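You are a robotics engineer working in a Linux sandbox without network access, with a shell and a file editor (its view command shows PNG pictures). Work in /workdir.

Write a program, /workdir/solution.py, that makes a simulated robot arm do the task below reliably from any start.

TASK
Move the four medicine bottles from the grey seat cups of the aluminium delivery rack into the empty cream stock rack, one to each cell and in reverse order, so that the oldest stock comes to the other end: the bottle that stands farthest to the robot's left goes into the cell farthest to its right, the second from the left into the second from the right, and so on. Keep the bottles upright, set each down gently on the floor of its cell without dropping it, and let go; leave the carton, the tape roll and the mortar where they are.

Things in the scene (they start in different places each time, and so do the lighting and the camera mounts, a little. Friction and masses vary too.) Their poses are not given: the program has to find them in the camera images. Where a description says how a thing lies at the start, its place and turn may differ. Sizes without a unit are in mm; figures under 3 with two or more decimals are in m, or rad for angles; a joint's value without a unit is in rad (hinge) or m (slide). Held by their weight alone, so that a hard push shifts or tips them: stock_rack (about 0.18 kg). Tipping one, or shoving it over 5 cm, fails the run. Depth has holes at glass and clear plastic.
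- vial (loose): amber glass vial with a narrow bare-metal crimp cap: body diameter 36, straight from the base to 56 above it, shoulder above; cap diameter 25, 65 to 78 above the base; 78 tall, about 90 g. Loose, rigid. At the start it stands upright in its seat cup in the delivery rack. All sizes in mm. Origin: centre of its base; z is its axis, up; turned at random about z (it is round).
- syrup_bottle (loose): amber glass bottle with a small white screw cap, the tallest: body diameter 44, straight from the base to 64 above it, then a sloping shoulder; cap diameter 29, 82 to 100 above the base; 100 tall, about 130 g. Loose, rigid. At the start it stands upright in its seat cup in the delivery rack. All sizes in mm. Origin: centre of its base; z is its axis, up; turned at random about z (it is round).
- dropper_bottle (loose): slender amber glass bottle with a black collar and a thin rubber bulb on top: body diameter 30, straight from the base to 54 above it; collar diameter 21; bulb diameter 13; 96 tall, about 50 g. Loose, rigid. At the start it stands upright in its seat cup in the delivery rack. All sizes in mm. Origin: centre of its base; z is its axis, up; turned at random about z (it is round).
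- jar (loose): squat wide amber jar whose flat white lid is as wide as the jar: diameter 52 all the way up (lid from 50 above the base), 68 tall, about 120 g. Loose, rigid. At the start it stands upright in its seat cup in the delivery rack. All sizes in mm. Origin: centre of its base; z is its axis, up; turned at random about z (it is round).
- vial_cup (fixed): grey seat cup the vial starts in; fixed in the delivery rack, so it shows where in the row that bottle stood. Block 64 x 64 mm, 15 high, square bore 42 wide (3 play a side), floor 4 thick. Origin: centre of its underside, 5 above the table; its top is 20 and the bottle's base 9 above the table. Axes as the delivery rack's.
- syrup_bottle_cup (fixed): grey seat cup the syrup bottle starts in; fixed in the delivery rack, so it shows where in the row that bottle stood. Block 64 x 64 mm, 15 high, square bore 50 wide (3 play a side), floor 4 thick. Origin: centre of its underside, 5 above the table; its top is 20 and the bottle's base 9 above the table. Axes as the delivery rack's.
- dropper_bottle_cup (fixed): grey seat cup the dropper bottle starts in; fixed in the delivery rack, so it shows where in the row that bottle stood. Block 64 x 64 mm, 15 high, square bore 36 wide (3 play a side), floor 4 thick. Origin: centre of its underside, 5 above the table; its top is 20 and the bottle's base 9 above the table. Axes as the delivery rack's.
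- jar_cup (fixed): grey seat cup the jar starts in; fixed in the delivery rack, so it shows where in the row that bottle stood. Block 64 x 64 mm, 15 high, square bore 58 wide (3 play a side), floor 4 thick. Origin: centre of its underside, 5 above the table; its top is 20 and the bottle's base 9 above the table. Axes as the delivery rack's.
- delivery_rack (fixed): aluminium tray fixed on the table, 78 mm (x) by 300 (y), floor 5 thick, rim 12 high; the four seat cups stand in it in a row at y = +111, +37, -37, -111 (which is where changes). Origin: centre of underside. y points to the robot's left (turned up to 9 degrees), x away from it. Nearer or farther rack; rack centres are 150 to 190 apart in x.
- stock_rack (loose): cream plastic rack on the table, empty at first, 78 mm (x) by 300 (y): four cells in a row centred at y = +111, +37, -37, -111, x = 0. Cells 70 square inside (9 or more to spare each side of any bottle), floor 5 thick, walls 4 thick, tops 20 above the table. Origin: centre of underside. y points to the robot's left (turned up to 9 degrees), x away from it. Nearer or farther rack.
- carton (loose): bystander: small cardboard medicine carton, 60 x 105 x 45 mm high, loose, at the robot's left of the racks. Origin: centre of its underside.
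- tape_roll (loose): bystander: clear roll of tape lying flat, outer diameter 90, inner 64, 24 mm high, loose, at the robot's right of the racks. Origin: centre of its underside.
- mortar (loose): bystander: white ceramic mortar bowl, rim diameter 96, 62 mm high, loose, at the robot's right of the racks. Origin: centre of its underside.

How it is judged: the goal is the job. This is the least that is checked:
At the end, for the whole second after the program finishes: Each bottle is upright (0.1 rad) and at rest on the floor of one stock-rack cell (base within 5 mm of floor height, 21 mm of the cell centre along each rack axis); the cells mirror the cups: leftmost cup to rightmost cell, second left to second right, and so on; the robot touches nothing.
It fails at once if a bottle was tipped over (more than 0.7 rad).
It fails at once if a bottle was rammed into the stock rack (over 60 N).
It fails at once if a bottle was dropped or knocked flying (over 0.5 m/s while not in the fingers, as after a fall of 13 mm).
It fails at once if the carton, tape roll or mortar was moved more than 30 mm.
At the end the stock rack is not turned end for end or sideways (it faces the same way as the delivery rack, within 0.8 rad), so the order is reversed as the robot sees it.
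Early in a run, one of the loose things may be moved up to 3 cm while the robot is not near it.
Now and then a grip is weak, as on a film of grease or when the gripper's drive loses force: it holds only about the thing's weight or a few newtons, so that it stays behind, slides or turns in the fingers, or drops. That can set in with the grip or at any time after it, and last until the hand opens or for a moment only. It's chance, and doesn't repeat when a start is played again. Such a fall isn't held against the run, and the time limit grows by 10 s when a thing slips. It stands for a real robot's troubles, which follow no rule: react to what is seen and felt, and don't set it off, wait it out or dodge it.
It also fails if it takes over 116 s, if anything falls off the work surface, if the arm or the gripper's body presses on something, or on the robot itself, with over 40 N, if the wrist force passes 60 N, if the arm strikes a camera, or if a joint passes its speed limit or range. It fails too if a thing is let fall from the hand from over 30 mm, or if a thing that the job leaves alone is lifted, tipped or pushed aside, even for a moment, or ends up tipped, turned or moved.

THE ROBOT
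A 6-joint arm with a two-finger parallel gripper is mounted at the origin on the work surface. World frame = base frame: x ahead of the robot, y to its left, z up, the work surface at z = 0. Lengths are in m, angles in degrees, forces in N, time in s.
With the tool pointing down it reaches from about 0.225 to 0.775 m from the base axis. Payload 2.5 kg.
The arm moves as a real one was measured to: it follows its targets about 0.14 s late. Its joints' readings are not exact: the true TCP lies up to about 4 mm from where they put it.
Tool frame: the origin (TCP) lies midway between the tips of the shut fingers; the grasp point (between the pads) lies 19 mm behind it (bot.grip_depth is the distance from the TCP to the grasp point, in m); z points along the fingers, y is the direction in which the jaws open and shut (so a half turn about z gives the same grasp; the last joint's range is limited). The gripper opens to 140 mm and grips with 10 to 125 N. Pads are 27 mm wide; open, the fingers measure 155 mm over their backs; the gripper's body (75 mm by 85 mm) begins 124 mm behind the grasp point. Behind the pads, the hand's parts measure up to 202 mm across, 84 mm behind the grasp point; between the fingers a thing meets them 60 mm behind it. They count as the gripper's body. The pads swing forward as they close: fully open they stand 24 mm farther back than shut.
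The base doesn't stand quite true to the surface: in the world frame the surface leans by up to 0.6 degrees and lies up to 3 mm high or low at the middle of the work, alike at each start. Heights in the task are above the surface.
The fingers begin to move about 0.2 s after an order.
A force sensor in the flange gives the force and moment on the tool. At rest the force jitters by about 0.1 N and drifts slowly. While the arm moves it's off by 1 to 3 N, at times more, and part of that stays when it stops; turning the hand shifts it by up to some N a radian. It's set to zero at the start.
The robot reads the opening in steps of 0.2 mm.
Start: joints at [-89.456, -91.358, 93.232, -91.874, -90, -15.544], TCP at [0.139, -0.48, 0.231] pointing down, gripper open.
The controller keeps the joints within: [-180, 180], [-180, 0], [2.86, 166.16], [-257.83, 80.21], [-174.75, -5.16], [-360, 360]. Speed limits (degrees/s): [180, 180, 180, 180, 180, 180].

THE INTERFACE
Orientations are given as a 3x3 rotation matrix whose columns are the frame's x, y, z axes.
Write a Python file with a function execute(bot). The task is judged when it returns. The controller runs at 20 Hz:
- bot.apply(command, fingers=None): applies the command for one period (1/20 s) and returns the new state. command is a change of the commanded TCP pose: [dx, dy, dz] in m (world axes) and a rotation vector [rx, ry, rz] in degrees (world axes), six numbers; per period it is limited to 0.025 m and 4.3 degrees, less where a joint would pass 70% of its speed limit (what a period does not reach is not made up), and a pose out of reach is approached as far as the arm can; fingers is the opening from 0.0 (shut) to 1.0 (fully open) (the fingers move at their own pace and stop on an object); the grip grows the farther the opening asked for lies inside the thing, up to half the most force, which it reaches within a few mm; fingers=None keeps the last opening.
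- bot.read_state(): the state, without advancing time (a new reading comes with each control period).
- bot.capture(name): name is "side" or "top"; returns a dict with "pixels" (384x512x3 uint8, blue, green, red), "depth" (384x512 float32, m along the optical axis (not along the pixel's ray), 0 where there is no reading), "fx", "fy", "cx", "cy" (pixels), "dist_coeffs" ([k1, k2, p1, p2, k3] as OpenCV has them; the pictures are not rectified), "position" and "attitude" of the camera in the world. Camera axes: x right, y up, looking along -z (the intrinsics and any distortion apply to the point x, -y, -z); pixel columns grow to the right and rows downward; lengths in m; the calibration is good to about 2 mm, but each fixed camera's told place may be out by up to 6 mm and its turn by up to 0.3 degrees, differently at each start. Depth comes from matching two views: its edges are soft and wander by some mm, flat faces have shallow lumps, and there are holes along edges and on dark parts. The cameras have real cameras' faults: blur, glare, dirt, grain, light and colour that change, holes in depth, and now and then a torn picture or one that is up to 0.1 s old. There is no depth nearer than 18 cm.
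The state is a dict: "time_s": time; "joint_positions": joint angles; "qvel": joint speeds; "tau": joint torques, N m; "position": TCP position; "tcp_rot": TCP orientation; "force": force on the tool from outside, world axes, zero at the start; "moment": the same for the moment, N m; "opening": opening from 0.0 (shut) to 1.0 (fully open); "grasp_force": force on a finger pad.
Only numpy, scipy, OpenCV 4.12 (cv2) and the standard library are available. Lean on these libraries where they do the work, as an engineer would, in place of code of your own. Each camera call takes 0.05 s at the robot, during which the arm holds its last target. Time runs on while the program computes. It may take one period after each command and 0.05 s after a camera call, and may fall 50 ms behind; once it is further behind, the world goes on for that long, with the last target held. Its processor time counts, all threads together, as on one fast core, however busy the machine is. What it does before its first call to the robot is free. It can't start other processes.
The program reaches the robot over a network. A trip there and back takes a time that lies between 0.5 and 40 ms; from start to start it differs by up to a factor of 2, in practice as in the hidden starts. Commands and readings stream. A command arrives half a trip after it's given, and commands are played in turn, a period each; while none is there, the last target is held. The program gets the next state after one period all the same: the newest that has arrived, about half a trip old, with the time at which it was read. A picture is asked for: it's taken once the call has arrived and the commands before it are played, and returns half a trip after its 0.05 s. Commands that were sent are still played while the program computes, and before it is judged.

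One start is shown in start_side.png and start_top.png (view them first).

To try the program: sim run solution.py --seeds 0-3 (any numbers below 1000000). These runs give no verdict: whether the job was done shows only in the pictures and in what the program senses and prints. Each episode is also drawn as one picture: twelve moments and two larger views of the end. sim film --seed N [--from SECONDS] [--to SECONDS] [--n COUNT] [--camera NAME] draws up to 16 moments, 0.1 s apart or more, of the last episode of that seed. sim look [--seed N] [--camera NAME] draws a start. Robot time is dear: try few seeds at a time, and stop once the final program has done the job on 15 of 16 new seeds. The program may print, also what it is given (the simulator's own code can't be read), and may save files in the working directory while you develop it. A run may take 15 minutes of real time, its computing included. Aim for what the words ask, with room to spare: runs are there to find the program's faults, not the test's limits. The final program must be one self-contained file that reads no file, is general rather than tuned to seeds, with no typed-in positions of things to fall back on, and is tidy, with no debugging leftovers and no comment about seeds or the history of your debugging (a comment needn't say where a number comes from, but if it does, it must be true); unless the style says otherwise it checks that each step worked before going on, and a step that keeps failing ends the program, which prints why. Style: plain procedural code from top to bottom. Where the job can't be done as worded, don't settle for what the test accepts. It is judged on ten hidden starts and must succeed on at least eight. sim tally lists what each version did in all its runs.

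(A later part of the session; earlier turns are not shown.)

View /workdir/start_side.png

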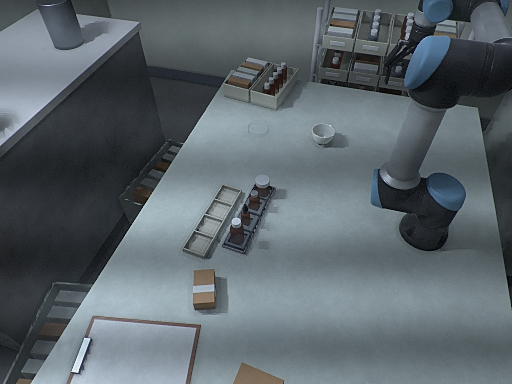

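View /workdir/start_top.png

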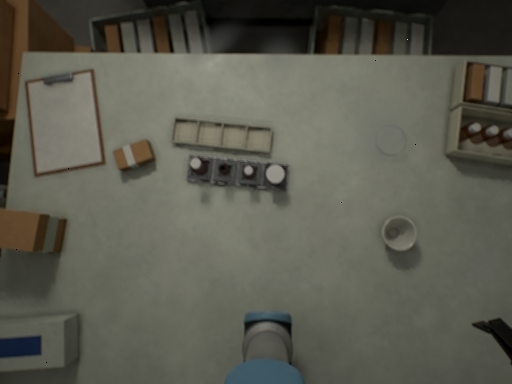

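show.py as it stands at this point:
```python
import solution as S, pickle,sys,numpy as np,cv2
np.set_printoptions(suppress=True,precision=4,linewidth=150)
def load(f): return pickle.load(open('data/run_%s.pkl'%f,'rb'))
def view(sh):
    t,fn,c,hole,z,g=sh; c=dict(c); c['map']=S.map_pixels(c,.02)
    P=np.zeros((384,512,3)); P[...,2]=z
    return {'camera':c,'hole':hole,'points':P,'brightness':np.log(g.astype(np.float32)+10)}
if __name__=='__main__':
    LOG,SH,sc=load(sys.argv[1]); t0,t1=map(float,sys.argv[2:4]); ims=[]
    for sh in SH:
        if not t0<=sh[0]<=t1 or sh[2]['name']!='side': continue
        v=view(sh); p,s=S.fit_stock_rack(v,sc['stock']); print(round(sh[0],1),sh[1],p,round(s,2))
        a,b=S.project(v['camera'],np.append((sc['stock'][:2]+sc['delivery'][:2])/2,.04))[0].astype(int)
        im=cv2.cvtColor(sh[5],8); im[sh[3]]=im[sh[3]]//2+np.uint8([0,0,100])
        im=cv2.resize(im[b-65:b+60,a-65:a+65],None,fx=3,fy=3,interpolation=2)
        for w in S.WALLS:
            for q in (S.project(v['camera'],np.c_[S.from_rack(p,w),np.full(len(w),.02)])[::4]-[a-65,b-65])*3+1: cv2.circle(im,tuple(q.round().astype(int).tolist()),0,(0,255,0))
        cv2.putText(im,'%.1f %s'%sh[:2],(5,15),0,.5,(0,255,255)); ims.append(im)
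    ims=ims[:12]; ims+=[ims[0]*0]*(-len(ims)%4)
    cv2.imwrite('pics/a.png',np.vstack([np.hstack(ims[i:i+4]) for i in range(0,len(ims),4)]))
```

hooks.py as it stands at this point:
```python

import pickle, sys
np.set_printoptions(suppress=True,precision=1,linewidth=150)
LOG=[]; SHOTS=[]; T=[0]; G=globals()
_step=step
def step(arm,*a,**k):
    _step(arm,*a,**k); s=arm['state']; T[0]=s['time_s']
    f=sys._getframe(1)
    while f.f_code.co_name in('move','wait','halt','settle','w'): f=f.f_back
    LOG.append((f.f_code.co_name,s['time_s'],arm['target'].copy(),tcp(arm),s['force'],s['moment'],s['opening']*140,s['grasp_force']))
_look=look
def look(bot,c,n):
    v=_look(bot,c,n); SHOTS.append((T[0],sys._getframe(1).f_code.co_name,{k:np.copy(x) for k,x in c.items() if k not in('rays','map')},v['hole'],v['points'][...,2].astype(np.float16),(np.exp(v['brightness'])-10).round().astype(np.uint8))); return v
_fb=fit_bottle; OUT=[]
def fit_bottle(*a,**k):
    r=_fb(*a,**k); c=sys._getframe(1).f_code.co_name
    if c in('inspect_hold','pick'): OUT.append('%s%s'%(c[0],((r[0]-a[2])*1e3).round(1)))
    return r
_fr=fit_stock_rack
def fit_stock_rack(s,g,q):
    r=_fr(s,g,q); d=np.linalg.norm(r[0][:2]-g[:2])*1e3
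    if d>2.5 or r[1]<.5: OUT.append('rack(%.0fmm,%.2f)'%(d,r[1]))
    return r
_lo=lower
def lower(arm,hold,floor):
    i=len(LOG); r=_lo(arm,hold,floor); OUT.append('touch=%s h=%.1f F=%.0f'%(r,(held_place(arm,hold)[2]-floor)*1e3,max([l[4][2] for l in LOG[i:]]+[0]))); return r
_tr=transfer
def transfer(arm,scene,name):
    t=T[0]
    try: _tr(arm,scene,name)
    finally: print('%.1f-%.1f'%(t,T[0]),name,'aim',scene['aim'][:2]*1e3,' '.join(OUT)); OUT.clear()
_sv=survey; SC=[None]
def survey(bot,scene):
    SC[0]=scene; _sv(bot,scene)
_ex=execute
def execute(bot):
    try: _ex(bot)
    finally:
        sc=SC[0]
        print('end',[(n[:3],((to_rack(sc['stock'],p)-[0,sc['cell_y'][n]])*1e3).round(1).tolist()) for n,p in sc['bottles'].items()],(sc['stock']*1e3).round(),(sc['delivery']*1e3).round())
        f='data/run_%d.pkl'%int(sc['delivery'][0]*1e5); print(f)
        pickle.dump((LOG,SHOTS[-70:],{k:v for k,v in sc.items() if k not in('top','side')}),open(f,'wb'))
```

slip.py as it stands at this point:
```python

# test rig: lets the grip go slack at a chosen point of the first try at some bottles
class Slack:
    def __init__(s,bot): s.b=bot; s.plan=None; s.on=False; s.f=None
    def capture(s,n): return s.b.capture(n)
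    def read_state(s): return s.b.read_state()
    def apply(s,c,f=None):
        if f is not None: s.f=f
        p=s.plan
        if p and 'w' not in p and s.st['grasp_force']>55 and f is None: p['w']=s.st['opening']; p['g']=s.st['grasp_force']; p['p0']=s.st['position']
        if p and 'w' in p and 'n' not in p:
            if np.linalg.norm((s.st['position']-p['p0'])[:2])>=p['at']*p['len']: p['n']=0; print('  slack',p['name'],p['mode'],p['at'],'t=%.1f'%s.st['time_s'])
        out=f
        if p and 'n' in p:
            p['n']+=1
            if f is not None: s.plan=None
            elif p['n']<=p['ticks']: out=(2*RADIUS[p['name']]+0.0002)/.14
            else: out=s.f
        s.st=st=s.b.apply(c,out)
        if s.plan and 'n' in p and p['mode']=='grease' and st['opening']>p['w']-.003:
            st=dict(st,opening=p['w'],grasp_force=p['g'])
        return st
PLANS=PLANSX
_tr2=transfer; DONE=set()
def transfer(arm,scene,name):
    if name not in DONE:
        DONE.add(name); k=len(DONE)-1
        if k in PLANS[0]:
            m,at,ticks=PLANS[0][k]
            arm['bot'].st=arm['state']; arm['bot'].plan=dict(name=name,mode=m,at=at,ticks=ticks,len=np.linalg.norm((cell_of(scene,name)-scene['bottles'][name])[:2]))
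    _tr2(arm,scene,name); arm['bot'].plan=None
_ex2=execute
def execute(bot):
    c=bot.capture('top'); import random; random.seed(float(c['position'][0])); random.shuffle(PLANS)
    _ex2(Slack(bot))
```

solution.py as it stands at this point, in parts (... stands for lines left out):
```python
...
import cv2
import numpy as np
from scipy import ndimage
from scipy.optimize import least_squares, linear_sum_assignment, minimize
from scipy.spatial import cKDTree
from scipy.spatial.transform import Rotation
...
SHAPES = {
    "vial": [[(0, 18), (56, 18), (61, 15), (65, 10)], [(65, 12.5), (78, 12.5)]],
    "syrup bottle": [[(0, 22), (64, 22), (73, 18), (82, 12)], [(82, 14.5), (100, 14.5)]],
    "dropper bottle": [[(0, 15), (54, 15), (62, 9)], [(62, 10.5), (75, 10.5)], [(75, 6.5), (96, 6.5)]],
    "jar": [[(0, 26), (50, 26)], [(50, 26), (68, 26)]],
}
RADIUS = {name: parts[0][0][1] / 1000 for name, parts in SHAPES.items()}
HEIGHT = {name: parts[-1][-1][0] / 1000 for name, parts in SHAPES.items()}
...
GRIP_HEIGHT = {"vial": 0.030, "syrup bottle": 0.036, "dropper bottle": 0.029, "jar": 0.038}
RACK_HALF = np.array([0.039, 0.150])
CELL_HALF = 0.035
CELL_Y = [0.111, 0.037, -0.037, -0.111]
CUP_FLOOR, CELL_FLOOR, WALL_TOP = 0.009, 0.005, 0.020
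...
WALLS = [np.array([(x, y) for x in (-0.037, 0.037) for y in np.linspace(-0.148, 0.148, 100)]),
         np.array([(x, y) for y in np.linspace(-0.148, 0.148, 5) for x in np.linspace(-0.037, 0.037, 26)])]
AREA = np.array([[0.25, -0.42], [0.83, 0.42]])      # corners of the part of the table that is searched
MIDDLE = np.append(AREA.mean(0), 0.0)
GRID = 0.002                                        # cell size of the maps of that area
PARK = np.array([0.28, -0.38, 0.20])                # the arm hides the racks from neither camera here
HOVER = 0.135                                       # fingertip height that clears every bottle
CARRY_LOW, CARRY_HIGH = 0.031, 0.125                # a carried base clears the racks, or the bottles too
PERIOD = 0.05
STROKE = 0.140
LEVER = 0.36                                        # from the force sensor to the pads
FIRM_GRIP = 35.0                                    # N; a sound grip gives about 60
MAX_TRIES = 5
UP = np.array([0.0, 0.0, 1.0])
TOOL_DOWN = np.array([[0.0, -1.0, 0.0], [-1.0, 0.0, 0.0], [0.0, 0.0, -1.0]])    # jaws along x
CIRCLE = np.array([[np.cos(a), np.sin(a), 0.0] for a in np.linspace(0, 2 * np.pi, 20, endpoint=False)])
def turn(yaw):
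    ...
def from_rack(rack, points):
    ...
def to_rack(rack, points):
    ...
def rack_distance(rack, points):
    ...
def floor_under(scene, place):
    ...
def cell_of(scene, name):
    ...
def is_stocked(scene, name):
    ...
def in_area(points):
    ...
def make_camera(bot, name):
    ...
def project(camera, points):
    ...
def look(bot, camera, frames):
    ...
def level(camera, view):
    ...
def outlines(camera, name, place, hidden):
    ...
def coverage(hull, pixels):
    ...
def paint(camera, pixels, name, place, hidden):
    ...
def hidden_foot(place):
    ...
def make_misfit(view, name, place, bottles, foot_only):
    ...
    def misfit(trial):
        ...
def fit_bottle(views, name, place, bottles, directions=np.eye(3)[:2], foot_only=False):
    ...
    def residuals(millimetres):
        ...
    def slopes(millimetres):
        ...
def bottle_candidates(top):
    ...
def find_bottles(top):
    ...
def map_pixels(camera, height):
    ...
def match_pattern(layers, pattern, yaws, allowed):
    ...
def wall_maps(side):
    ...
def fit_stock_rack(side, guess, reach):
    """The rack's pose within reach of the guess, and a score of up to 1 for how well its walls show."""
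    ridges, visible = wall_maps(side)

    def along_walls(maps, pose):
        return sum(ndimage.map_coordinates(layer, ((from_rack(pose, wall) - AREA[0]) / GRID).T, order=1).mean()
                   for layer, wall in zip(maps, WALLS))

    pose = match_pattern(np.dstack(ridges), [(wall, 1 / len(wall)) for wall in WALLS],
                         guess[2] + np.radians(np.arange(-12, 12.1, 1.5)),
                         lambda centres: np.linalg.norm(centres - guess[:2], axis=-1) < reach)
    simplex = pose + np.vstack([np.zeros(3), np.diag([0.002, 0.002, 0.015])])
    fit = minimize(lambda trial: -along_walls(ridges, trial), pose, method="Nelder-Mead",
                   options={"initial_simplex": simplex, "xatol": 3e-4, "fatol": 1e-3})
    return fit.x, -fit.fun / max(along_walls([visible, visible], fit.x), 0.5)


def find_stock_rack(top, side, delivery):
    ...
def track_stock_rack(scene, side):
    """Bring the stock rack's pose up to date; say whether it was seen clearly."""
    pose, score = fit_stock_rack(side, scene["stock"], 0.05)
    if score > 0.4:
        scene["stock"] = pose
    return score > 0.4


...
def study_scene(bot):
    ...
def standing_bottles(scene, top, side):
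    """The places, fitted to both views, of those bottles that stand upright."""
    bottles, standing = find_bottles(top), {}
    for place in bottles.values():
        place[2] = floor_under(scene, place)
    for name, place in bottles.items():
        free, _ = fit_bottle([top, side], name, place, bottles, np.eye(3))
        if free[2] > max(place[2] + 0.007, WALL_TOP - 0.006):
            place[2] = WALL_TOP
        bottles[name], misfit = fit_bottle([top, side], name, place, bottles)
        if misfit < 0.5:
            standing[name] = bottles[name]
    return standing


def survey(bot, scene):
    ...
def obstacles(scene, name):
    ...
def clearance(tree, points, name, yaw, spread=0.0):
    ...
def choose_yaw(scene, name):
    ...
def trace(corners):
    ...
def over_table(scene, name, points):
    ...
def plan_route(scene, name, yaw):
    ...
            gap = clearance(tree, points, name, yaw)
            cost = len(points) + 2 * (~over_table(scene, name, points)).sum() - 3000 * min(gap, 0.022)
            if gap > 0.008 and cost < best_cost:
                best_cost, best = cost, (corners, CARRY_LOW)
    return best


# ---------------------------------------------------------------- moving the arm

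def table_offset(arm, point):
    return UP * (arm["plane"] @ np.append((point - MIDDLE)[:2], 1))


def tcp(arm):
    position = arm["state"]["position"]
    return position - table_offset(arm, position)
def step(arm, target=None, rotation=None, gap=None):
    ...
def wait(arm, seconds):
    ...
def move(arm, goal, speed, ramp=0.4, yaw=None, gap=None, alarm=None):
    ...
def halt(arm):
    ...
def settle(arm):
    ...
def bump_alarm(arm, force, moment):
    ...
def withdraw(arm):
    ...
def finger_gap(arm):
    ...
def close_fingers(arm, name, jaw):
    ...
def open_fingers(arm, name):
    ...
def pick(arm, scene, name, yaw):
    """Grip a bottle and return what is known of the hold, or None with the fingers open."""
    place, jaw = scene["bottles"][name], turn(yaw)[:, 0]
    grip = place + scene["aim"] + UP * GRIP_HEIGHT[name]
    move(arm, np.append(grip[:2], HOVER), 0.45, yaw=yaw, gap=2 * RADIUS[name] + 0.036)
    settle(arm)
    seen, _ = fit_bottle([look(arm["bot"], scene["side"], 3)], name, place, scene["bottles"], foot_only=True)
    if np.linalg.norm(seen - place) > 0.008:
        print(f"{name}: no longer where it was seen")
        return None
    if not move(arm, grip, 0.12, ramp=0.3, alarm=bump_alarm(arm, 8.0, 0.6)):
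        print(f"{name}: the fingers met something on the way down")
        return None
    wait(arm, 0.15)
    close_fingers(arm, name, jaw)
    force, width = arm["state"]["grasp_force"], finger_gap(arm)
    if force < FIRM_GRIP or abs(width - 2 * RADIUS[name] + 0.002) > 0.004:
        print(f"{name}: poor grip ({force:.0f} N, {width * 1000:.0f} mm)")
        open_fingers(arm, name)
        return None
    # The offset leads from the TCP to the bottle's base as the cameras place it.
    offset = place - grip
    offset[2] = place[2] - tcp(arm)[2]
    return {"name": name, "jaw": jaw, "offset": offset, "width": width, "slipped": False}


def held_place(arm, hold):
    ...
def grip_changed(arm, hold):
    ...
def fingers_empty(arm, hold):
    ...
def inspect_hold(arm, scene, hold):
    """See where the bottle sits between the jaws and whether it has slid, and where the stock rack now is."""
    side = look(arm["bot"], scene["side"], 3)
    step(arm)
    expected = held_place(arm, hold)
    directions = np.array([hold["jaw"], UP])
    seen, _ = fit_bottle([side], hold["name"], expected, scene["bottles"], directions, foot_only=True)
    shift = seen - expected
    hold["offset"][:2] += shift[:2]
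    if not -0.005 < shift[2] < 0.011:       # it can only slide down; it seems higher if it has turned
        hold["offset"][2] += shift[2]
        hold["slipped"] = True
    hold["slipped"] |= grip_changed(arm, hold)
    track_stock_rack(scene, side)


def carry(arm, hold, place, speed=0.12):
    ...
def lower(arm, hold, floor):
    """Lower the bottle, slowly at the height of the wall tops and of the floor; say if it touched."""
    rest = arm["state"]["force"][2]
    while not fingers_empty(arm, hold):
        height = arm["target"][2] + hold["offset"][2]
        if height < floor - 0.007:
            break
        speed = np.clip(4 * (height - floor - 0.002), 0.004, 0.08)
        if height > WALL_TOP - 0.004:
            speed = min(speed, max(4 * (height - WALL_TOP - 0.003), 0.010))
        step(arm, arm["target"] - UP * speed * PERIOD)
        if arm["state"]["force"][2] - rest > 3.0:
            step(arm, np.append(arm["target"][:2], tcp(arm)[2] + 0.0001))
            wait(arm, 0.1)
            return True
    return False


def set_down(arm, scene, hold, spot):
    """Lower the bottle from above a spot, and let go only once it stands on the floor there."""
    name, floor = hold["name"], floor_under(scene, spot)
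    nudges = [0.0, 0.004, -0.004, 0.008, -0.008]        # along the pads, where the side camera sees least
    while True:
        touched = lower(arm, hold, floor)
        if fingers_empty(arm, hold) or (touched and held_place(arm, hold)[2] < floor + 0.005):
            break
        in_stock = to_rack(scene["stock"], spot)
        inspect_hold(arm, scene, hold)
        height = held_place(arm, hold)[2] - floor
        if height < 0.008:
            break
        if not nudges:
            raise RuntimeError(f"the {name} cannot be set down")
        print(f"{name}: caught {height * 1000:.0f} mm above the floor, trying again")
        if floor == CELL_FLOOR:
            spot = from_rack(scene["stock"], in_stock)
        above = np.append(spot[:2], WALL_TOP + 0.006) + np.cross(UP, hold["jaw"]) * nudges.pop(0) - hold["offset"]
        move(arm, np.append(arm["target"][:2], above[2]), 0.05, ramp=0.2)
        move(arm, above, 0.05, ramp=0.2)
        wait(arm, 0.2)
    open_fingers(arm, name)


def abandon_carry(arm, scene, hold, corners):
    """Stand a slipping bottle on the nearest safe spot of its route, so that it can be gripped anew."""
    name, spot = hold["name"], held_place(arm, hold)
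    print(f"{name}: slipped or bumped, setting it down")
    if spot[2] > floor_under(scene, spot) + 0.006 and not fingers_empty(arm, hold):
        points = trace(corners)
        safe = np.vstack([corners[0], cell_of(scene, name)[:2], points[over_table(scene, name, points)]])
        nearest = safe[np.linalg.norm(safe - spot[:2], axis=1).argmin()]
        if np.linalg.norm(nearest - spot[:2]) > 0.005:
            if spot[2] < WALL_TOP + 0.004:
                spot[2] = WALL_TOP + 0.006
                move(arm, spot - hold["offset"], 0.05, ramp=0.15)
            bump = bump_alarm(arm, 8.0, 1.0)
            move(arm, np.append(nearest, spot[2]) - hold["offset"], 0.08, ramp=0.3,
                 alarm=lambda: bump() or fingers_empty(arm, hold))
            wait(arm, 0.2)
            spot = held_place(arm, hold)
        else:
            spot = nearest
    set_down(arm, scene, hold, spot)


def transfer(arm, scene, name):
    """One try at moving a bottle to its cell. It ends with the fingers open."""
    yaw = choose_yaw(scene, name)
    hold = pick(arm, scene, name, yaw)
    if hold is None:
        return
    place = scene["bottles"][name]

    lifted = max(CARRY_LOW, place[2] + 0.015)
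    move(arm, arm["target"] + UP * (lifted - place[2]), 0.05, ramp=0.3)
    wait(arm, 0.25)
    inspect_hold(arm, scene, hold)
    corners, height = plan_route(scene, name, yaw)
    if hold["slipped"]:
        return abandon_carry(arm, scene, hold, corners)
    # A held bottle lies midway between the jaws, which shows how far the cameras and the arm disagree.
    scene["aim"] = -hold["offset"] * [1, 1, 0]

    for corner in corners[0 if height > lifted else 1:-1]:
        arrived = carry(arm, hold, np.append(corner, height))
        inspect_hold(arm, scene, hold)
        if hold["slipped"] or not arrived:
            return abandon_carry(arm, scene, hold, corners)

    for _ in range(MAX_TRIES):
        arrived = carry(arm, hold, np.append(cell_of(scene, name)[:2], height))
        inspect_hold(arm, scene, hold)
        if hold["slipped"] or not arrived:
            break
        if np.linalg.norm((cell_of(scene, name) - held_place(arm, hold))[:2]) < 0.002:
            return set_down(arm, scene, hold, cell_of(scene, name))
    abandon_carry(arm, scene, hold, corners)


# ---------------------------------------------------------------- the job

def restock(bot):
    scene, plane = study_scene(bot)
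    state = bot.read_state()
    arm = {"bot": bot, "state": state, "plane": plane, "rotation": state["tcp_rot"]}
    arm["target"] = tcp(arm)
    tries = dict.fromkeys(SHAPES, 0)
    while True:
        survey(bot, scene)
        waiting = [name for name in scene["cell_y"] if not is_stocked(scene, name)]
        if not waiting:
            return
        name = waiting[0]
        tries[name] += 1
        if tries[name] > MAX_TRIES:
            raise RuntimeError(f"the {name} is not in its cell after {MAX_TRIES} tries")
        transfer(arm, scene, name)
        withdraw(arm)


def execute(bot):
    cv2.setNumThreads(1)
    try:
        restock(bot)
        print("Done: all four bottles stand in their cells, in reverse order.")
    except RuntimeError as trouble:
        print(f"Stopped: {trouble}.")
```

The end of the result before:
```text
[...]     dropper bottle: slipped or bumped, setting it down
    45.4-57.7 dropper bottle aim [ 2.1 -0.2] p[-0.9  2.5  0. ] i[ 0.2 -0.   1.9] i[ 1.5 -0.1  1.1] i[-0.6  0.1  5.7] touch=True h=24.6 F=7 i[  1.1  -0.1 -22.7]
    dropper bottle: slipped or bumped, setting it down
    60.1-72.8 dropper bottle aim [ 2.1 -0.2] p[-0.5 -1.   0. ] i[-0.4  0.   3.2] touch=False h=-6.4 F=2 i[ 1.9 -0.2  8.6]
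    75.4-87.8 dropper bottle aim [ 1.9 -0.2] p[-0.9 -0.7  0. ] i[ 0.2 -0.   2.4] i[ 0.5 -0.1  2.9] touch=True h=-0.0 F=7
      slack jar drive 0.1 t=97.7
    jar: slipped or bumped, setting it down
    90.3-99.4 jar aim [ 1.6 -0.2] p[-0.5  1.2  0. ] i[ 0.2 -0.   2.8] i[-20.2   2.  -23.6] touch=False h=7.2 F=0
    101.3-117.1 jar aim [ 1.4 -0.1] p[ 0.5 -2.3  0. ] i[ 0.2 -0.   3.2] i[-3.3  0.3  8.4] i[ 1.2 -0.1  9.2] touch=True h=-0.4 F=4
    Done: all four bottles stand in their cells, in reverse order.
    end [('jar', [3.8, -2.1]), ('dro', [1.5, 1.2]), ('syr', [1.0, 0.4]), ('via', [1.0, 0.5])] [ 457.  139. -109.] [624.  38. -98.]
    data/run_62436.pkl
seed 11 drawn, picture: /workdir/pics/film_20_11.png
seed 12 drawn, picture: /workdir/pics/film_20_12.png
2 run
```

```bash
cd /workdir; sed -i "s/fit_stock_rack(v,sc\['stock'\])/fit_stock_rack(v,sc['stock'],.05)/" show.py; python3 show.py 69718 0 32; cp pics/a.png pics/b.png; python3 show.py 54802 8 30; python3 - <<'E'
from show import *
LOG,SH,sc=load('54802')
for l in LOG[::3]:
    if 12.7<l[1]: print(l[0],round(l[1],2),(l[3]*1e3).round(1),l[4].round(1),l[5].round(2),round(l[6],1),round(l[7],1))
E
```

View /workdir/pics/a.png

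View /workdir/pics/b.png

```text
0 study_scene [ 0.418 -0.073  0.13 ] 0.47
0 study_scene [ 0.4185 -0.0815  0.1298] 0.49
0 survey [ 0.4213 -0.0846  0.1288] 0.49
5.2 pick [ 0.4398 -0.0765  0.1282] 0.46
8.9 inspect_hold [ 0.4398 -0.0765  0.1286] 0.46
10.5 inspect_hold [ 0.4398 -0.0764  0.1285] 0.45
13.1 inspect_hold [ 0.4397 -0.0762  0.1279] 0.43
16.3 inspect_hold [ 0.4397 -0.0761  0.128 ] 0.42
21.9 inspect_hold [ 0.4397 -0.0761  0.1284] 0.42
27.3 inspect_hold [ 0.4397 -0.076   0.1289] 0.42
9.8 inspect_hold [0.6903 0.0028 0.1033] 0.62
11.4 inspect_hold [0.6897 0.0054 0.1074] 0.42
13.6 inspect_hold [0.6901 0.0042 0.1025] 0.67
20.4 inspect_hold [0.6917 0.0031 0.1074] 0.56
22.2 inspect_hold [0.6917 0.0029 0.1073] 0.56
carry 12.77 [654.4  91.7  69.4] [ 0.8  0.8 -1.6] [ 0.01 -0.02 -0.02] 49.0 62.1
carry 12.92 [658.9  74.4  69.4] [ 0.8  0.7 -0.8] [-0.01 -0.   -0.03] 49.0 62.1
carry 13.07 [663.4  57.2  69.4] [ 0.5  1.6 -1.7] [-0.02 -0.02 -0.03] 49.0 62.1
carry 13.22 [667.9  40.   69.5] [ 1.5 -0.6 -3.1] [-0.18 -1.12  0.01] 52.2 2.4
carry 13.37 [667.1  43.   69.3] [-0.1  0.9 -0.5] [ 0.05 -0.04 -0.01] 52.2 0.1
carry 13.52 [666.5  45.4  69.4] [0.6 0.1 0.2] [-0.01 -0.05 -0.02] 52.2 0.1
inspect_hold 13.84 [666.4  45.7  69.4] [0.6 0.1 0.1] [-0.01 -0.07 -0.02] 52.2 0.1
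abandon_carry 14.08 [666.2  45.9  69.4] [ 0.6 -0.   0.2] [-0.04 -0.12 -0.02] 52.2 0.1
abandon_carry 14.23 [663.4  49.3  69.3] [ 1.2 -0.2 -0.4] [-0.09 -0.17 -0.02] 52.2 0.2
abandon_carry 14.38 [656.9  57.2  69.4] [-0.   0.3  0.1] [-0.04 -0.07 -0.01] 52.2 0.1
abandon_carry 14.53 [649.5  66.3  69.4] [ 0.   0.2 -0.1] [ 0.   -0.01 -0.01] 52.2 0.0
abandon_carry 14.68 [642.   75.4  69.4] [0.4 0.8 0.1] [ 0.01  0.   -0.02] 52.2 0.0
abandon_carry 14.83 [634.5  84.6  69.4] [ 0.5  0.2 -0.3] [ 0.02 -0.01 -0.02] 52.2 0.0
abandon_carry 14.98 [627.   93.7  69.4] [ 0.4  0.1 -0.6] [-0.   -0.02 -0.  ] 52.2 0.0
abandon_carry 15.13 [619.4 102.9  69.4] [ 1.   0.  -0.5] [-0.   -0.02 -0.01] 52.2 0.0
abandon_carry 15.28 [611.9 112.1  69.4] [ 0.5  0.4 -0.1] [ 0.01  0.01 -0.02] 52.2 0.0
abandon_carry 15.43 [604.4 121.2  69.4] [ 0.3 -0.   0. ] [-0.01 -0.02 -0.01] 52.2 0.0
abandon_carry 15.58 [596.9 130.4  69.4] [ 0.6 -0.1  0.1] [ 0.01  0.   -0.02] 52.2 0.0
abandon_carry 15.73 [589.4 139.5  69.4] [-0.2 -0.   0.8] [ 0.02 -0.   -0.01] 52.2 0.0
abandon_carry 15.88 [581.8 148.7  69.4] [ 0.5 -0.5 -0.3] [-0.   -0.02  0.  ] 52.2 0.0
abandon_carry 16.03 [574.5 157.7  69.4] [ 0.4  0.4 -0.1] [ 0.03  0.01 -0.02] 52.2 0.0
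abandon_carry 16.18 [569.8 163.4  69.4] [-0.1 -0.2 -0. ] [0.06 0.03 0.  ] 52.2 0.0
abandon_carry 16.33 [568.7 164.6  69.4] [ 1.  -0.1 -0.4] [ 0.01  0.   -0.02] 52.2 0.0
lower 16.48 [568.7 164.7  68.4] [0.3 0.6 0. ] [-0.01 -0.   -0.03] 52.2 0.0
lower 16.63 [568.6 164.8  65.5] [0.4 0.1 0.2] [ 0.01 -0.   -0.01] 52.2 0.0
lower 16.78 [568.6 164.8  63.5] [-0.2  0.7  0.4] [ 0.03  0.   -0.  ] 52.2 0.0
lower 16.93 [568.6 164.8  62. ] [0.5 0.6 0.7] [ 0.02  0.01 -0.01] 52.2 0.0
lower 17.08 [568.6 164.8  60.5] [-0.2  0.3  0.3] [ 0.02 -0.01 -0.  ] 52.2 0.0
lower 17.23 [568.6 164.8  59. ] [-0.2  0.5  0.6] [ 0.02 -0.01 -0.  ] 52.2 0.0
lower 17.38 [568.6 164.8  57.5] [ 0.2 -0.   0.6] [ 0.01 -0.    0.  ] 52.2 0.0
lower 17.53 [568.6 164.8  56. ] [-0.2  0.4  0.3] [-0.   -0.02  0.  ] 52.2 0.0
lower 17.68 [568.6 164.8  54.4] [-0.4  0.3  0.3] [ 0.01 -0.01 -0.  ] 52.2 0.0
lower 17.83 [568.6 164.8  52.4] [0.2 0.7 0.3] [ 0.   -0.01 -0.02] 52.2 0.0
lower 17.98 [568.6 164.8  51. ] [ 0.3 -0.1  0.4] [ 0.02 -0.01 -0.  ] 52.2 0.0
lower 18.13 [568.6 164.8  50.2] [-0.2  0.3  0.2] [ 0.01 -0.02  0.  ] 52.2 0.0
lower 18.28 [568.6 164.8  49.6] [0.1 0.2 0.4] [ 0.01 -0.01 -0.01] 52.2 0.0
lower 18.43 [568.6 164.8  49. ] [-0.2  0.5  0.8] [ 0.02 -0.01 -0.02] 52.2 0.0
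lower 18.58 [568.6 164.8  48.4] [-0.2  0.4  0.2] [ 0.01 -0.01  0.  ] 52.2 0.0
lower 18.73 [568.6 164.8  47.8] [-0.5  0.2 -0. ] [ 0.01 -0.01  0.  ] 52.2 0.0
lower 18.88 [568.6 164.8  47.2] [-0.2  0.6  0.2] [ 0.02 -0.02  0.01] 52.2 0.0
lower 19.03 [568.6 164.8  46.6] [-0.5  0.3  0.3] [ 0.02 -0.01  0.01] 52.2 0.0
lower 19.18 [568.6 164.8  46. ] [-0.3 -0.1  0.1] [ 0.01 -0.01 -0.  ] 52.2 0.0
lower 19.33 [568.6 164.8  45.4] [-0.3  0.3  0.4] [ 0.03 -0.01 -0.  ] 52.2 0.0
lower 19.48 [568.6 164.8  44.8] [-0.1  0.1  0.6] [ 0.01 -0.   -0.  ] 52.2 0.0
lower 19.63 [568.6 164.8  44.2] [-0.1  0.3  0.1] [ 0.01 -0.01 -0.  ] 52.2 0.0
lower 19.78 [568.6 164.8  43.6] [-0.3  0.2  0.4] [ 0.01 -0.02 -0.  ] 52.2 0.0
lower 19.93 [568.6 164.7  43. ] [-0.2  0.5  0.3] [ 0.02 -0.01  0.  ] 52.2 0.0
lower 20.08 [568.6 164.8  42.4] [-0.3  0.1  0.2] [ 0.01 -0.01 -0.01] 52.2 0.0
lower 20.23 [568.6 164.8  41.8] [0.  0.3 0.5] [0.02 0.   0.  ] 52.2 0.0
lower 20.38 [568.6 164.8  41.2] [0.2 0.5 0.1] [ 0.01  0.   -0.01] 52.2 0.0
set_down 20.78 [568.6 164.8  40.5] [-0.1  0.6  0.5] [ 0.02  0.   -0.01] 52.2 0.0
set_down 20.93 [568.7 164.8  39.2] [0.3 0.3 1. ] [ 0.03 -0.01 -0.01] 52.2 0.0
set_down 21.08 [568.7 164.8  33.6] [-0.1  0.4  0.9] [ 0.01 -0.01  0.  ] 52.2 0.0
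set_down 21.23 [568.6 164.8  26.4] [-0.3 -0.1  0.5] [ 0.02 -0.01  0.01] 52.2 0.0
set_down 21.38 [568.6 164.8  19.1] [-0.2  0.1  0.2] [ 0.   -0.01 -0.01] 52.2 0.0
set_down 21.53 [569.3 164.7  16.2] [-16.   -1.5  36.7] [-0.88  4.52 -0.12] 52.2 18.4
set_down 21.68 [568.9 164.8  16.2] [-9.9 -1.6 34. ] [-0.93  2.44 -0.11] 52.2 16.7
set_down 21.83 [568.1 164.8  16.3] [ 5.2 -1.6 21.4] [-0.67 -2.38 -0.01] 52.2 12.0
set_down 21.98 [568.  164.8  16.2] [ 9.  -1.3 19.2] [-0.54 -3.49  0.02] 52.2 11.4
lower 22.13 [568.1 164.8  16.1] [ 5.5 -1.7 27.7] [-0.7  -2.47 -0.01] 52.2 14.9
inspect_hold 22.46 [565.6 165.   16.9] [3.3 0.2 3.4] [-0.12 -1.11  0.01] 52.2 1.8
set_down 22.84 [565.7 165.   16.7] [-1.9 -0.4 15.4] [-0.35  0.51 -0.02] 52.2 7.8
```

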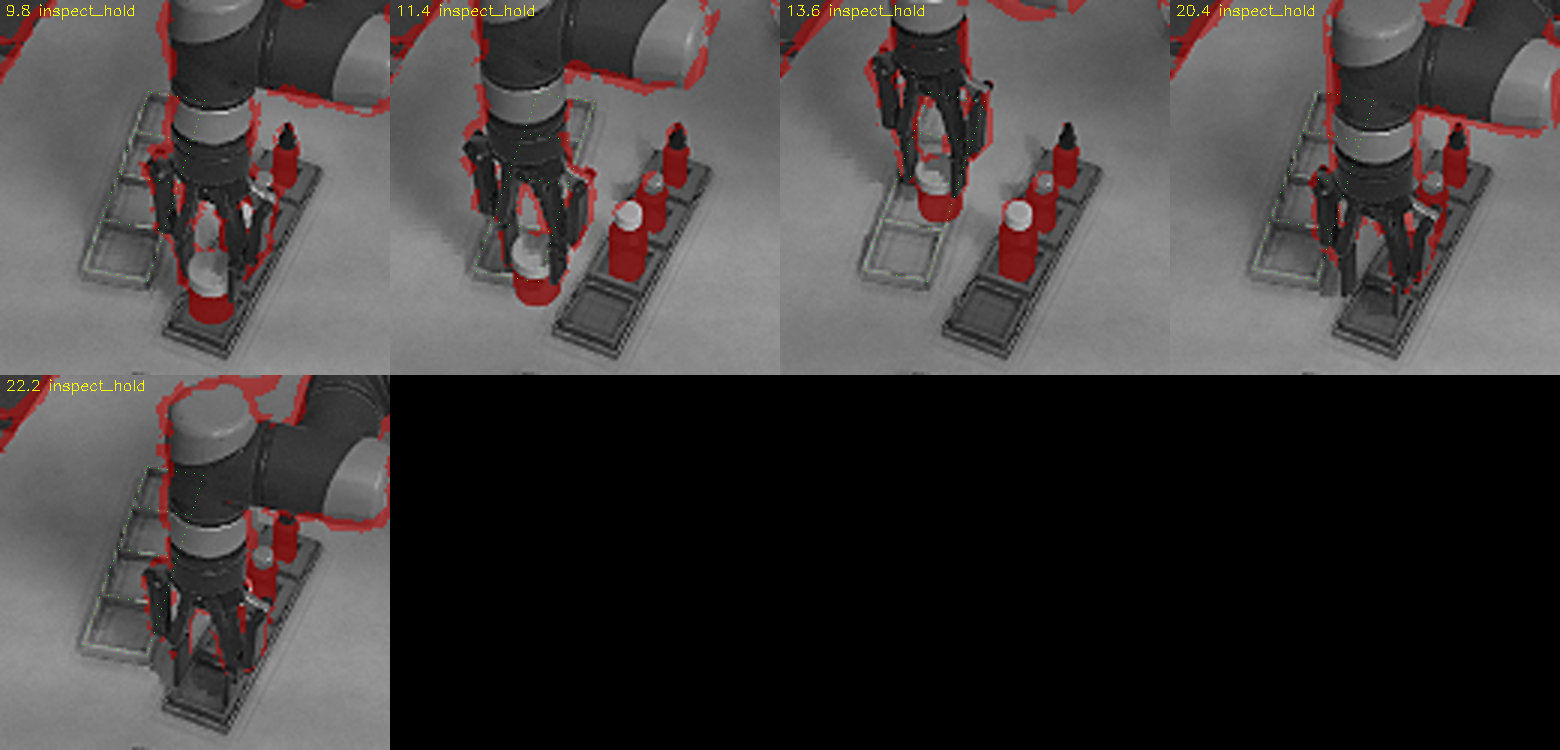

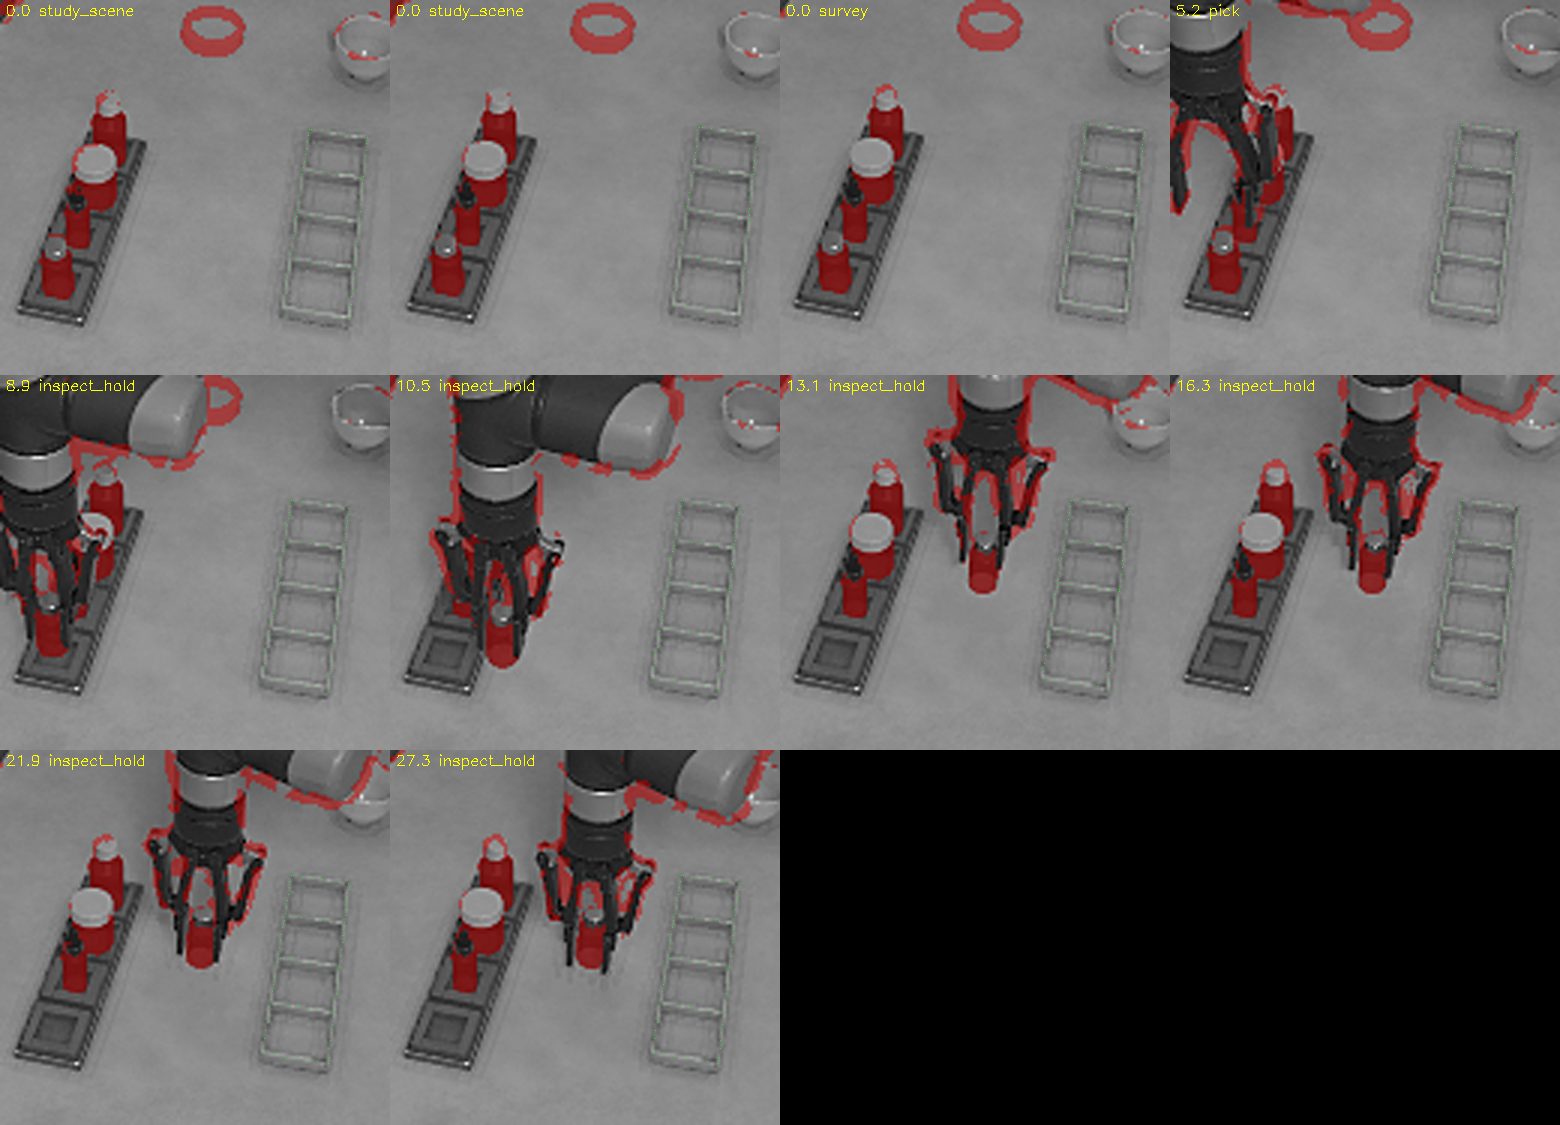

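```bash
cd /workdir; cat > ed.py <<'E'
s=open('solution.py').read()
def rep(a,b):
    global s
    assert s.count(a)==1,(a,s.count(a)); s=s.replace(a,b)
def between(a,b,new):
    global s
    i=s.index(a); j=s.index(b,i); s=s[:i]+new+s[j:]
def save(): open('solution.py','w').write(s)
E
python3 - <<'E'
exec(open('ed.py').read())
rep('''and a score of up to 1 for how well its walls show."""''','''and whether enough of its walls showed to trust it."""''')
rep('''    return fit.x, -fit.fun / max(along_walls([visible, visible], fit.x), 0.5)
''','''    in_sight = along_walls([visible, visible], fit.x)
    return fit.x, in_sight > 0.4 * len(WALLS) and -fit.fun > 0.25 * in_sight
''')
between('    pose, score = fit_stock_rack','\n\n# ----','''    pose, clear = fit_stock_rack(side, scene["stock"], 0.05)
    if clear:
        scene["stock"] = pose
    return clear
''')
rep("if misfit < 0.5:","if misfit < 0.55:")
rep('''        hold["offset"][2] += shift[2]
''','''        hold["offset"][2] = min(hold["offset"][2] + shift[2], -0.012)
''')
rep("if height < floor - 0.007:","if height < floor - 0.006 or arm[\"target\"][2] < WALL_TOP + 0.002:")
rep('''

# ---------------------------------------------------------------- moving the arm''','''

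def nearest_safe_spot(scene, name, yaw, here):
    """The nearest place to stand a held bottle: where it came from, a free cell or the bare table."""
    tree = obstacles(scene, name)
    around = here + np.mgrid[-0.15:0.151:0.01, -0.15:0.151:0.01].reshape(2, -1).T
    spots = np.vstack([from_rack(scene["stock"], [(0, y) for y in CELL_Y]), around[over_table(scene, name, around)]])
    start = scene["bottles"][name][:2]
    distances = np.linalg.norm(spots - here, axis=1)
    for spot in spots[np.argsort(distances)[:(distances < np.linalg.norm(start - here)).sum()]]:
        if min(clearance(tree, trace([here, spot]), name, yaw), clearance(tree, spot[None], name, yaw, 0.017)) > 0.004:
            return spot
    return start


# ---------------------------------------------------------------- moving the arm''')
rep('return {"name": name, "jaw": jaw,','return {"name": name, "yaw": yaw, "jaw": jaw,')
between("def set_down","def execute",'''def set_down(arm, scene, hold, spot):
    """Lower the bottle from above a spot and let go once it stands there; say if all went as expected."""
    name, floor = hold["name"], floor_under(scene, spot)
    nudges = [0.0, 0.004, -0.004, 0.008, -0.008]        # along the pads, where the side camera sees least
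    while True:
        touched = lower(arm, hold, floor)
        seated = touched and held_place(arm, hold)[2] < floor + 0.005
        if seated or fingers_empty(arm, hold):
            break
        spot_in_rack = to_rack(scene["stock"], spot)
        inspect_hold(arm, scene, hold)
        height = held_place(arm, hold)[2] - floor
        if height < 0.008 or (over_table(scene, name, spot) and (touched or height < 0.014)):
            break
        if not nudges:
            raise RuntimeError(f"the {name} cannot be set down")
        print(f"{name}: caught {height * 1000:.0f} mm above the floor, trying again")
        if floor == CELL_FLOOR:
            spot = from_rack(scene["stock"], spot_in_rack)
        shift_to(arm, hold, spot[:2] + np.cross(UP, hold["jaw"])[:2] * nudges.pop(0))
    open_fingers(arm, name)
    return seated


def shift_to(arm, hold, spot):
    """Raise the bottle clear of the walls and take it the short way to above a spot."""
    rise = max(WALL_TOP + 0.006 - held_place(arm, hold)[2], 0.0)
    if rise:
        move(arm, arm["target"] + UP * rise, 0.05, ramp=0.15)
    bump = bump_alarm(arm, 15.0, 1.5)
    move(arm, np.append(spot - hold["offset"][:2], arm["target"][2]), 0.08, ramp=0.3,
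         alarm=lambda: bump() or fingers_empty(arm, hold))
    wait(arm, 0.2)


def abandon_carry(arm, scene, hold):
    """Stand a slipping bottle on the nearest safe spot, so that it can be gripped anew."""
    name, here = hold["name"], held_place(arm, hold)
    print(f"{name}: slipped or bumped, setting it down")
    if here[2] > floor_under(scene, here) + 0.006 and not fingers_empty(arm, hold):
        spot = nearest_safe_spot(scene, name, hold["yaw"], here[:2])
        if np.linalg.norm(spot - here[:2]) > 0.005:
            shift_to(arm, hold, spot)
    set_down(arm, scene, hold, held_place(arm, hold))


def bring_over_cell(arm, scene, hold):
    """Lift the bottle and take it to above its cell, checking it at each stop; False if that goes wrong."""
    name = hold["name"]
    floor = scene["bottles"][name][2]
    move(arm, arm["target"] + UP * max(CARRY_LOW - floor, 0.015), 0.05, ramp=0.3)
    wait(arm, 0.25)
    inspect_hold(arm, scene, hold)
    if hold["slipped"]:
        return False
    # A held bottle lies midway between the jaws, which shows how far the cameras and the arm disagree.
    scene["aim"] = -hold["offset"] * [1, 1, 0]

    corners, height = plan_route(scene, name, hold["yaw"])
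    for corner in corners[0 if height == CARRY_HIGH else 1:-1]:
        if not carry(arm, scene, hold, np.append(corner, height)):
            return False
    for _ in range(MAX_TRIES):
        if not carry(arm, scene, hold, np.append(cell_of(scene, name)[:2], height)):
            return False
        if np.linalg.norm((cell_of(scene, name) - held_place(arm, hold))[:2]) < 0.0025:
            return True
    return False


def transfer(arm, scene, name):
    """One try at a bottle, ending with the fingers open; True if it was felt to meet its cell's floor."""
    hold = pick(arm, scene, name, choose_yaw(scene, name))
    if hold is None:
        return False
    if not bring_over_cell(arm, scene, hold):
        abandon_carry(arm, scene, hold)
        return False
    return set_down(arm, scene, hold, cell_of(scene, name))


# ---------------------------------------------------------------- the job

def restock(bot):
    scene, plane = study_scene(bot)
    state = bot.read_state()
    arm = {"bot": bot, "state": state, "plane": plane, "rotation": state["tcp_rot"]}
    arm["target"] = tcp(arm)
    tries, seated = dict.fromkeys(SHAPES, 0), dict.fromkeys(SHAPES, False)
    while True:
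        survey(bot, scene)
        waiting = [name for name in scene["cell_y"] if not (seated[name] and is_stocked(scene, name))]
        if not waiting:
            return
        name = waiting[0]
        tries[name] += 1
        if tries[name] > MAX_TRIES:
            raise RuntimeError(f"the {name} is not seated in its cell after {MAX_TRIES} tries")
        seated[name] = transfer(arm, scene, name)
        withdraw(arm)


''')
between("def carry","def lower",'''def carry(arm, scene, hold, place):
    """Move the bottle to a place and check it there; stop and return False at a bump or a slip."""
    bump = bump_alarm(arm, 8.0, 0.35)
    arrived = move(arm, place - hold["offset"], 0.12, ramp=0.5, alarm=lambda: bump() or grip_changed(arm, hold))
    if arrived:
        wait(arm, 0.2)
    inspect_hold(arm, scene, hold)
    return arrived and not hold["slipped"]


''')
save()
h=open('hooks.py').read()
h=h.replace("try: _tr(arm","try: return _tr(arm").replace("d>2.5 or r[1]<.5","d>2.5 or not r[1]").replace("%.2f)'%(d","%s)'%(d")
open('hooks.py','w').write(h)
h=open('slip.py').read()
h=h.replace("_tr2(arm,scene,name); arm['bot'].plan=None","r=_tr2(arm,scene,name); arm['bot'].plan=None; return r")
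open('slip.py','w').write(h)
E
cat > t7.py <<'E'
from show import *
from scipy import ndimage
import glob
d=np.arange(-.04,.0401,.001)
for f in sorted(glob.glob('data/run*')):
    LOG,SH,sc=pickle.load(open(f,'rb')); p=sc['stock']; r=[]
    for sh in [s for s in SH if s[2]['name']=='side' and s[0]>8][::2]:
        v=view(sh); R,vis=S.wall_maps(v); row=[];t=0;n=0
        for ax in(0,1):
            w=S.WALLS[ax]; P=np.array([S.from_rack(p,w+np.eye(2)[ax]*x) for x in d]); c=((P-S.AREA[0])/S.GRID).transpose(2,0,1)
            s=ndimage.map_coordinates(R[ax],c,order=1).mean(1); near=abs(d)<.006; row+=[s[~near].max()/s[near].max()]; t+=s[near].max(); n+=ndimage.map_coordinates(vis,c,order=1).mean(1)[40]
        r.append(row+[t/n,n/2])
    r=np.array(r); print(f,'ratio',r.max(0)[:2].round(2),'min score,vis',r.min(0)[2:].round(2))
E
python3 t7.py
mk(){ (cat solution.py hooks.py; sed "s/PLANSX/$2/" slip.py) > $1; }
mk s1.py "[{0:('drive',.45,10),3:('grease',.55,10)}]"; sim run s1.py --seeds 10;  mk s2.py "[{1:('grease',.65,10),3:('drive',.9,10)}]"; sim run s2.py --seeds 13
```

```text
data/run_48209.pkl ratio [0.85 0.04] min score,vis [0.53 0.48]
data/run_49360.pkl ratio [0.75 0.32] min score,vis [0.57 0.42]
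data/run_53973.pkl ratio [0.93 0.05] min score,vis [0.49 0.23]
data/run_54463.pkl ratio [0.97 0.31] min score,vis [0.49 0.42]
data/run_54802.pkl ratio [0.83 0.02] min score,vis [0.56 0.37]
data/run_55363.pkl ratio [0.93 0.22] min score,vis [0.6 0.3]
data/run_58134.pkl ratio [0.58 0.04] min score,vis [0.64 0.55]
data/run_62436.pkl ratio [0.6  0.07] min score,vis [0.79 0.58]
data/run_68416.pkl ratio [0.64 0.08] min score,vis [0.71 0.3 ]
data/run_68791.pkl ratio [0.58 0.2 ] min score,vis [0.57 0.5 ]
data/run_69144.pkl ratio [0.56 0.11] min score,vis [0.61 0.47]
data/run_69718.pkl ratio [0.57 0.11] min score,vis [0.41 0.67]
seed 10: ran (94.26 s, 5.44 s of it while the program computed)
  peaks (forces smoothed over 0.04 s; joint_speed as a share of its limit): {'wrist_N': 8.99, 'joint_speed': 0.45}
  printed:
      slack jar drive 0.45 t=11.6
    jar: slipped or bumped, setting it down
    0.0-16.1 jar aim [ 3.6 -0.4] p[-0.5  0.9  0. ] i[-3.6  0.4  2.7] rack(21mm,True) i[-0.1  0.   1.2] rack(2mm,False) i[-2.3  0.3 -6.5] rack(1mm,False) touch=True h=5.7 F=10 i[-0.2  0.  -1.3]
    18.4-31.1 jar aim [ 4.  -0.4] p[-0.  -0.8  0. ] i[-0.3  0.   0.9] i[ 0. -0. -1.] touch=True h=0.7 F=3
    33.4-47.2 syrup bottle aim [ 4.3 -0.5] p[-0.7  2.6  0. ] i[-0.4  0.   1.6] i[ 0.4 -0.   1.1] i[-0.8  0.1 -0.8] touch=True h=1.0 F=3
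    49.6-61.9 vial aim [ 2.6 -0.3] p[-1.2  2.1  0. ] i[ 1.7 -0.2  0.5] i[-1.6  0.2  0.3] touch=True h=0.5 F=4
      slack dropper bottle grease 0.55 t=72.5
    dropper bottle: slipped or bumped, setting it down
    64.4-74.5 dropper bottle aim [ 3.7 -0.4] p[-1.2  2.4  0. ] i[-1.1  0.1  1.9] i[-29.1   3.2  15.6] rack(1mm,False) touch=False h=46.6 F=0
    76.9-89.2 dropper bottle aim [ 4.5 -0.5] p[-0.3  0.1  0. ] i[-0.8  0.1  1.5] rack(0mm,False) i[ 0.6 -0.1  0.6] touch=True h=0.2 F=5
    Done: all four bottles stand in their cells, in reverse order.
    end [('jar', [-0.4, 2.2]), ('syr', [-1.0, 0.5]), ('via', [-2.4, -1.0]), ('dro', [0.3, -0.5])] [690.   4. 103.] [ 548.   55. -111.]
    data/run_54809.pkl
seed 10 drawn, picture: /workdir/pics/film_21_10.png
1 run
seed 13: ran (46.52 s, 5.73 s of it while the program computed)
  peaks (forces smoothed over 0.04 s; joint_speed as a share of its limit): {'wrist_N': 8.14, 'joint_speed': 0.39}
  printed:
    0.0-19.9 vial aim [ 2.  -0.1] rack(5mm,True) p[-1.   1.8  0. ] i[-2.   0.1 -0.2] rack(28mm,True) i[ 0.5 -0.  -0.4] i[-0.6  0.   0.1] i[ 0.8 -0.1  0.5] touch=True h=-0.3 F=5
      slack syrup bottle grease 0.65 t=31.4
    syrup bottle: slipped or bumped, setting it down
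    21.8-33.3 syrup bottle aim [ 3.3 -0.2] p[-1.2  1.5  0. ] i[-1.3  0.1  1.8] i[ 0.5 -0.   1.1] i[  9.3  -0.6 -24.3] touch=False h=1.7 F=0
    vial: no longer where it was seen
    35.2-38.7 vial aim [ 3.3 -0.2] p[-14.3  -4.    0. ]
    Stopped: not found standing upright: syrup bottle, vial.
    end [('jar', [152.1, -161.5]), ('dro', [148.7, -17.4]), ('syr', [11.7, -1.7]), ('via', [-236.4, -232.7])] [ 532.  -28. -147.] [684.   8. -65.]
    data/run_68367.pkl
seed 13 drawn, picture: /workdir/pics/film_22_13.png
1 run
```

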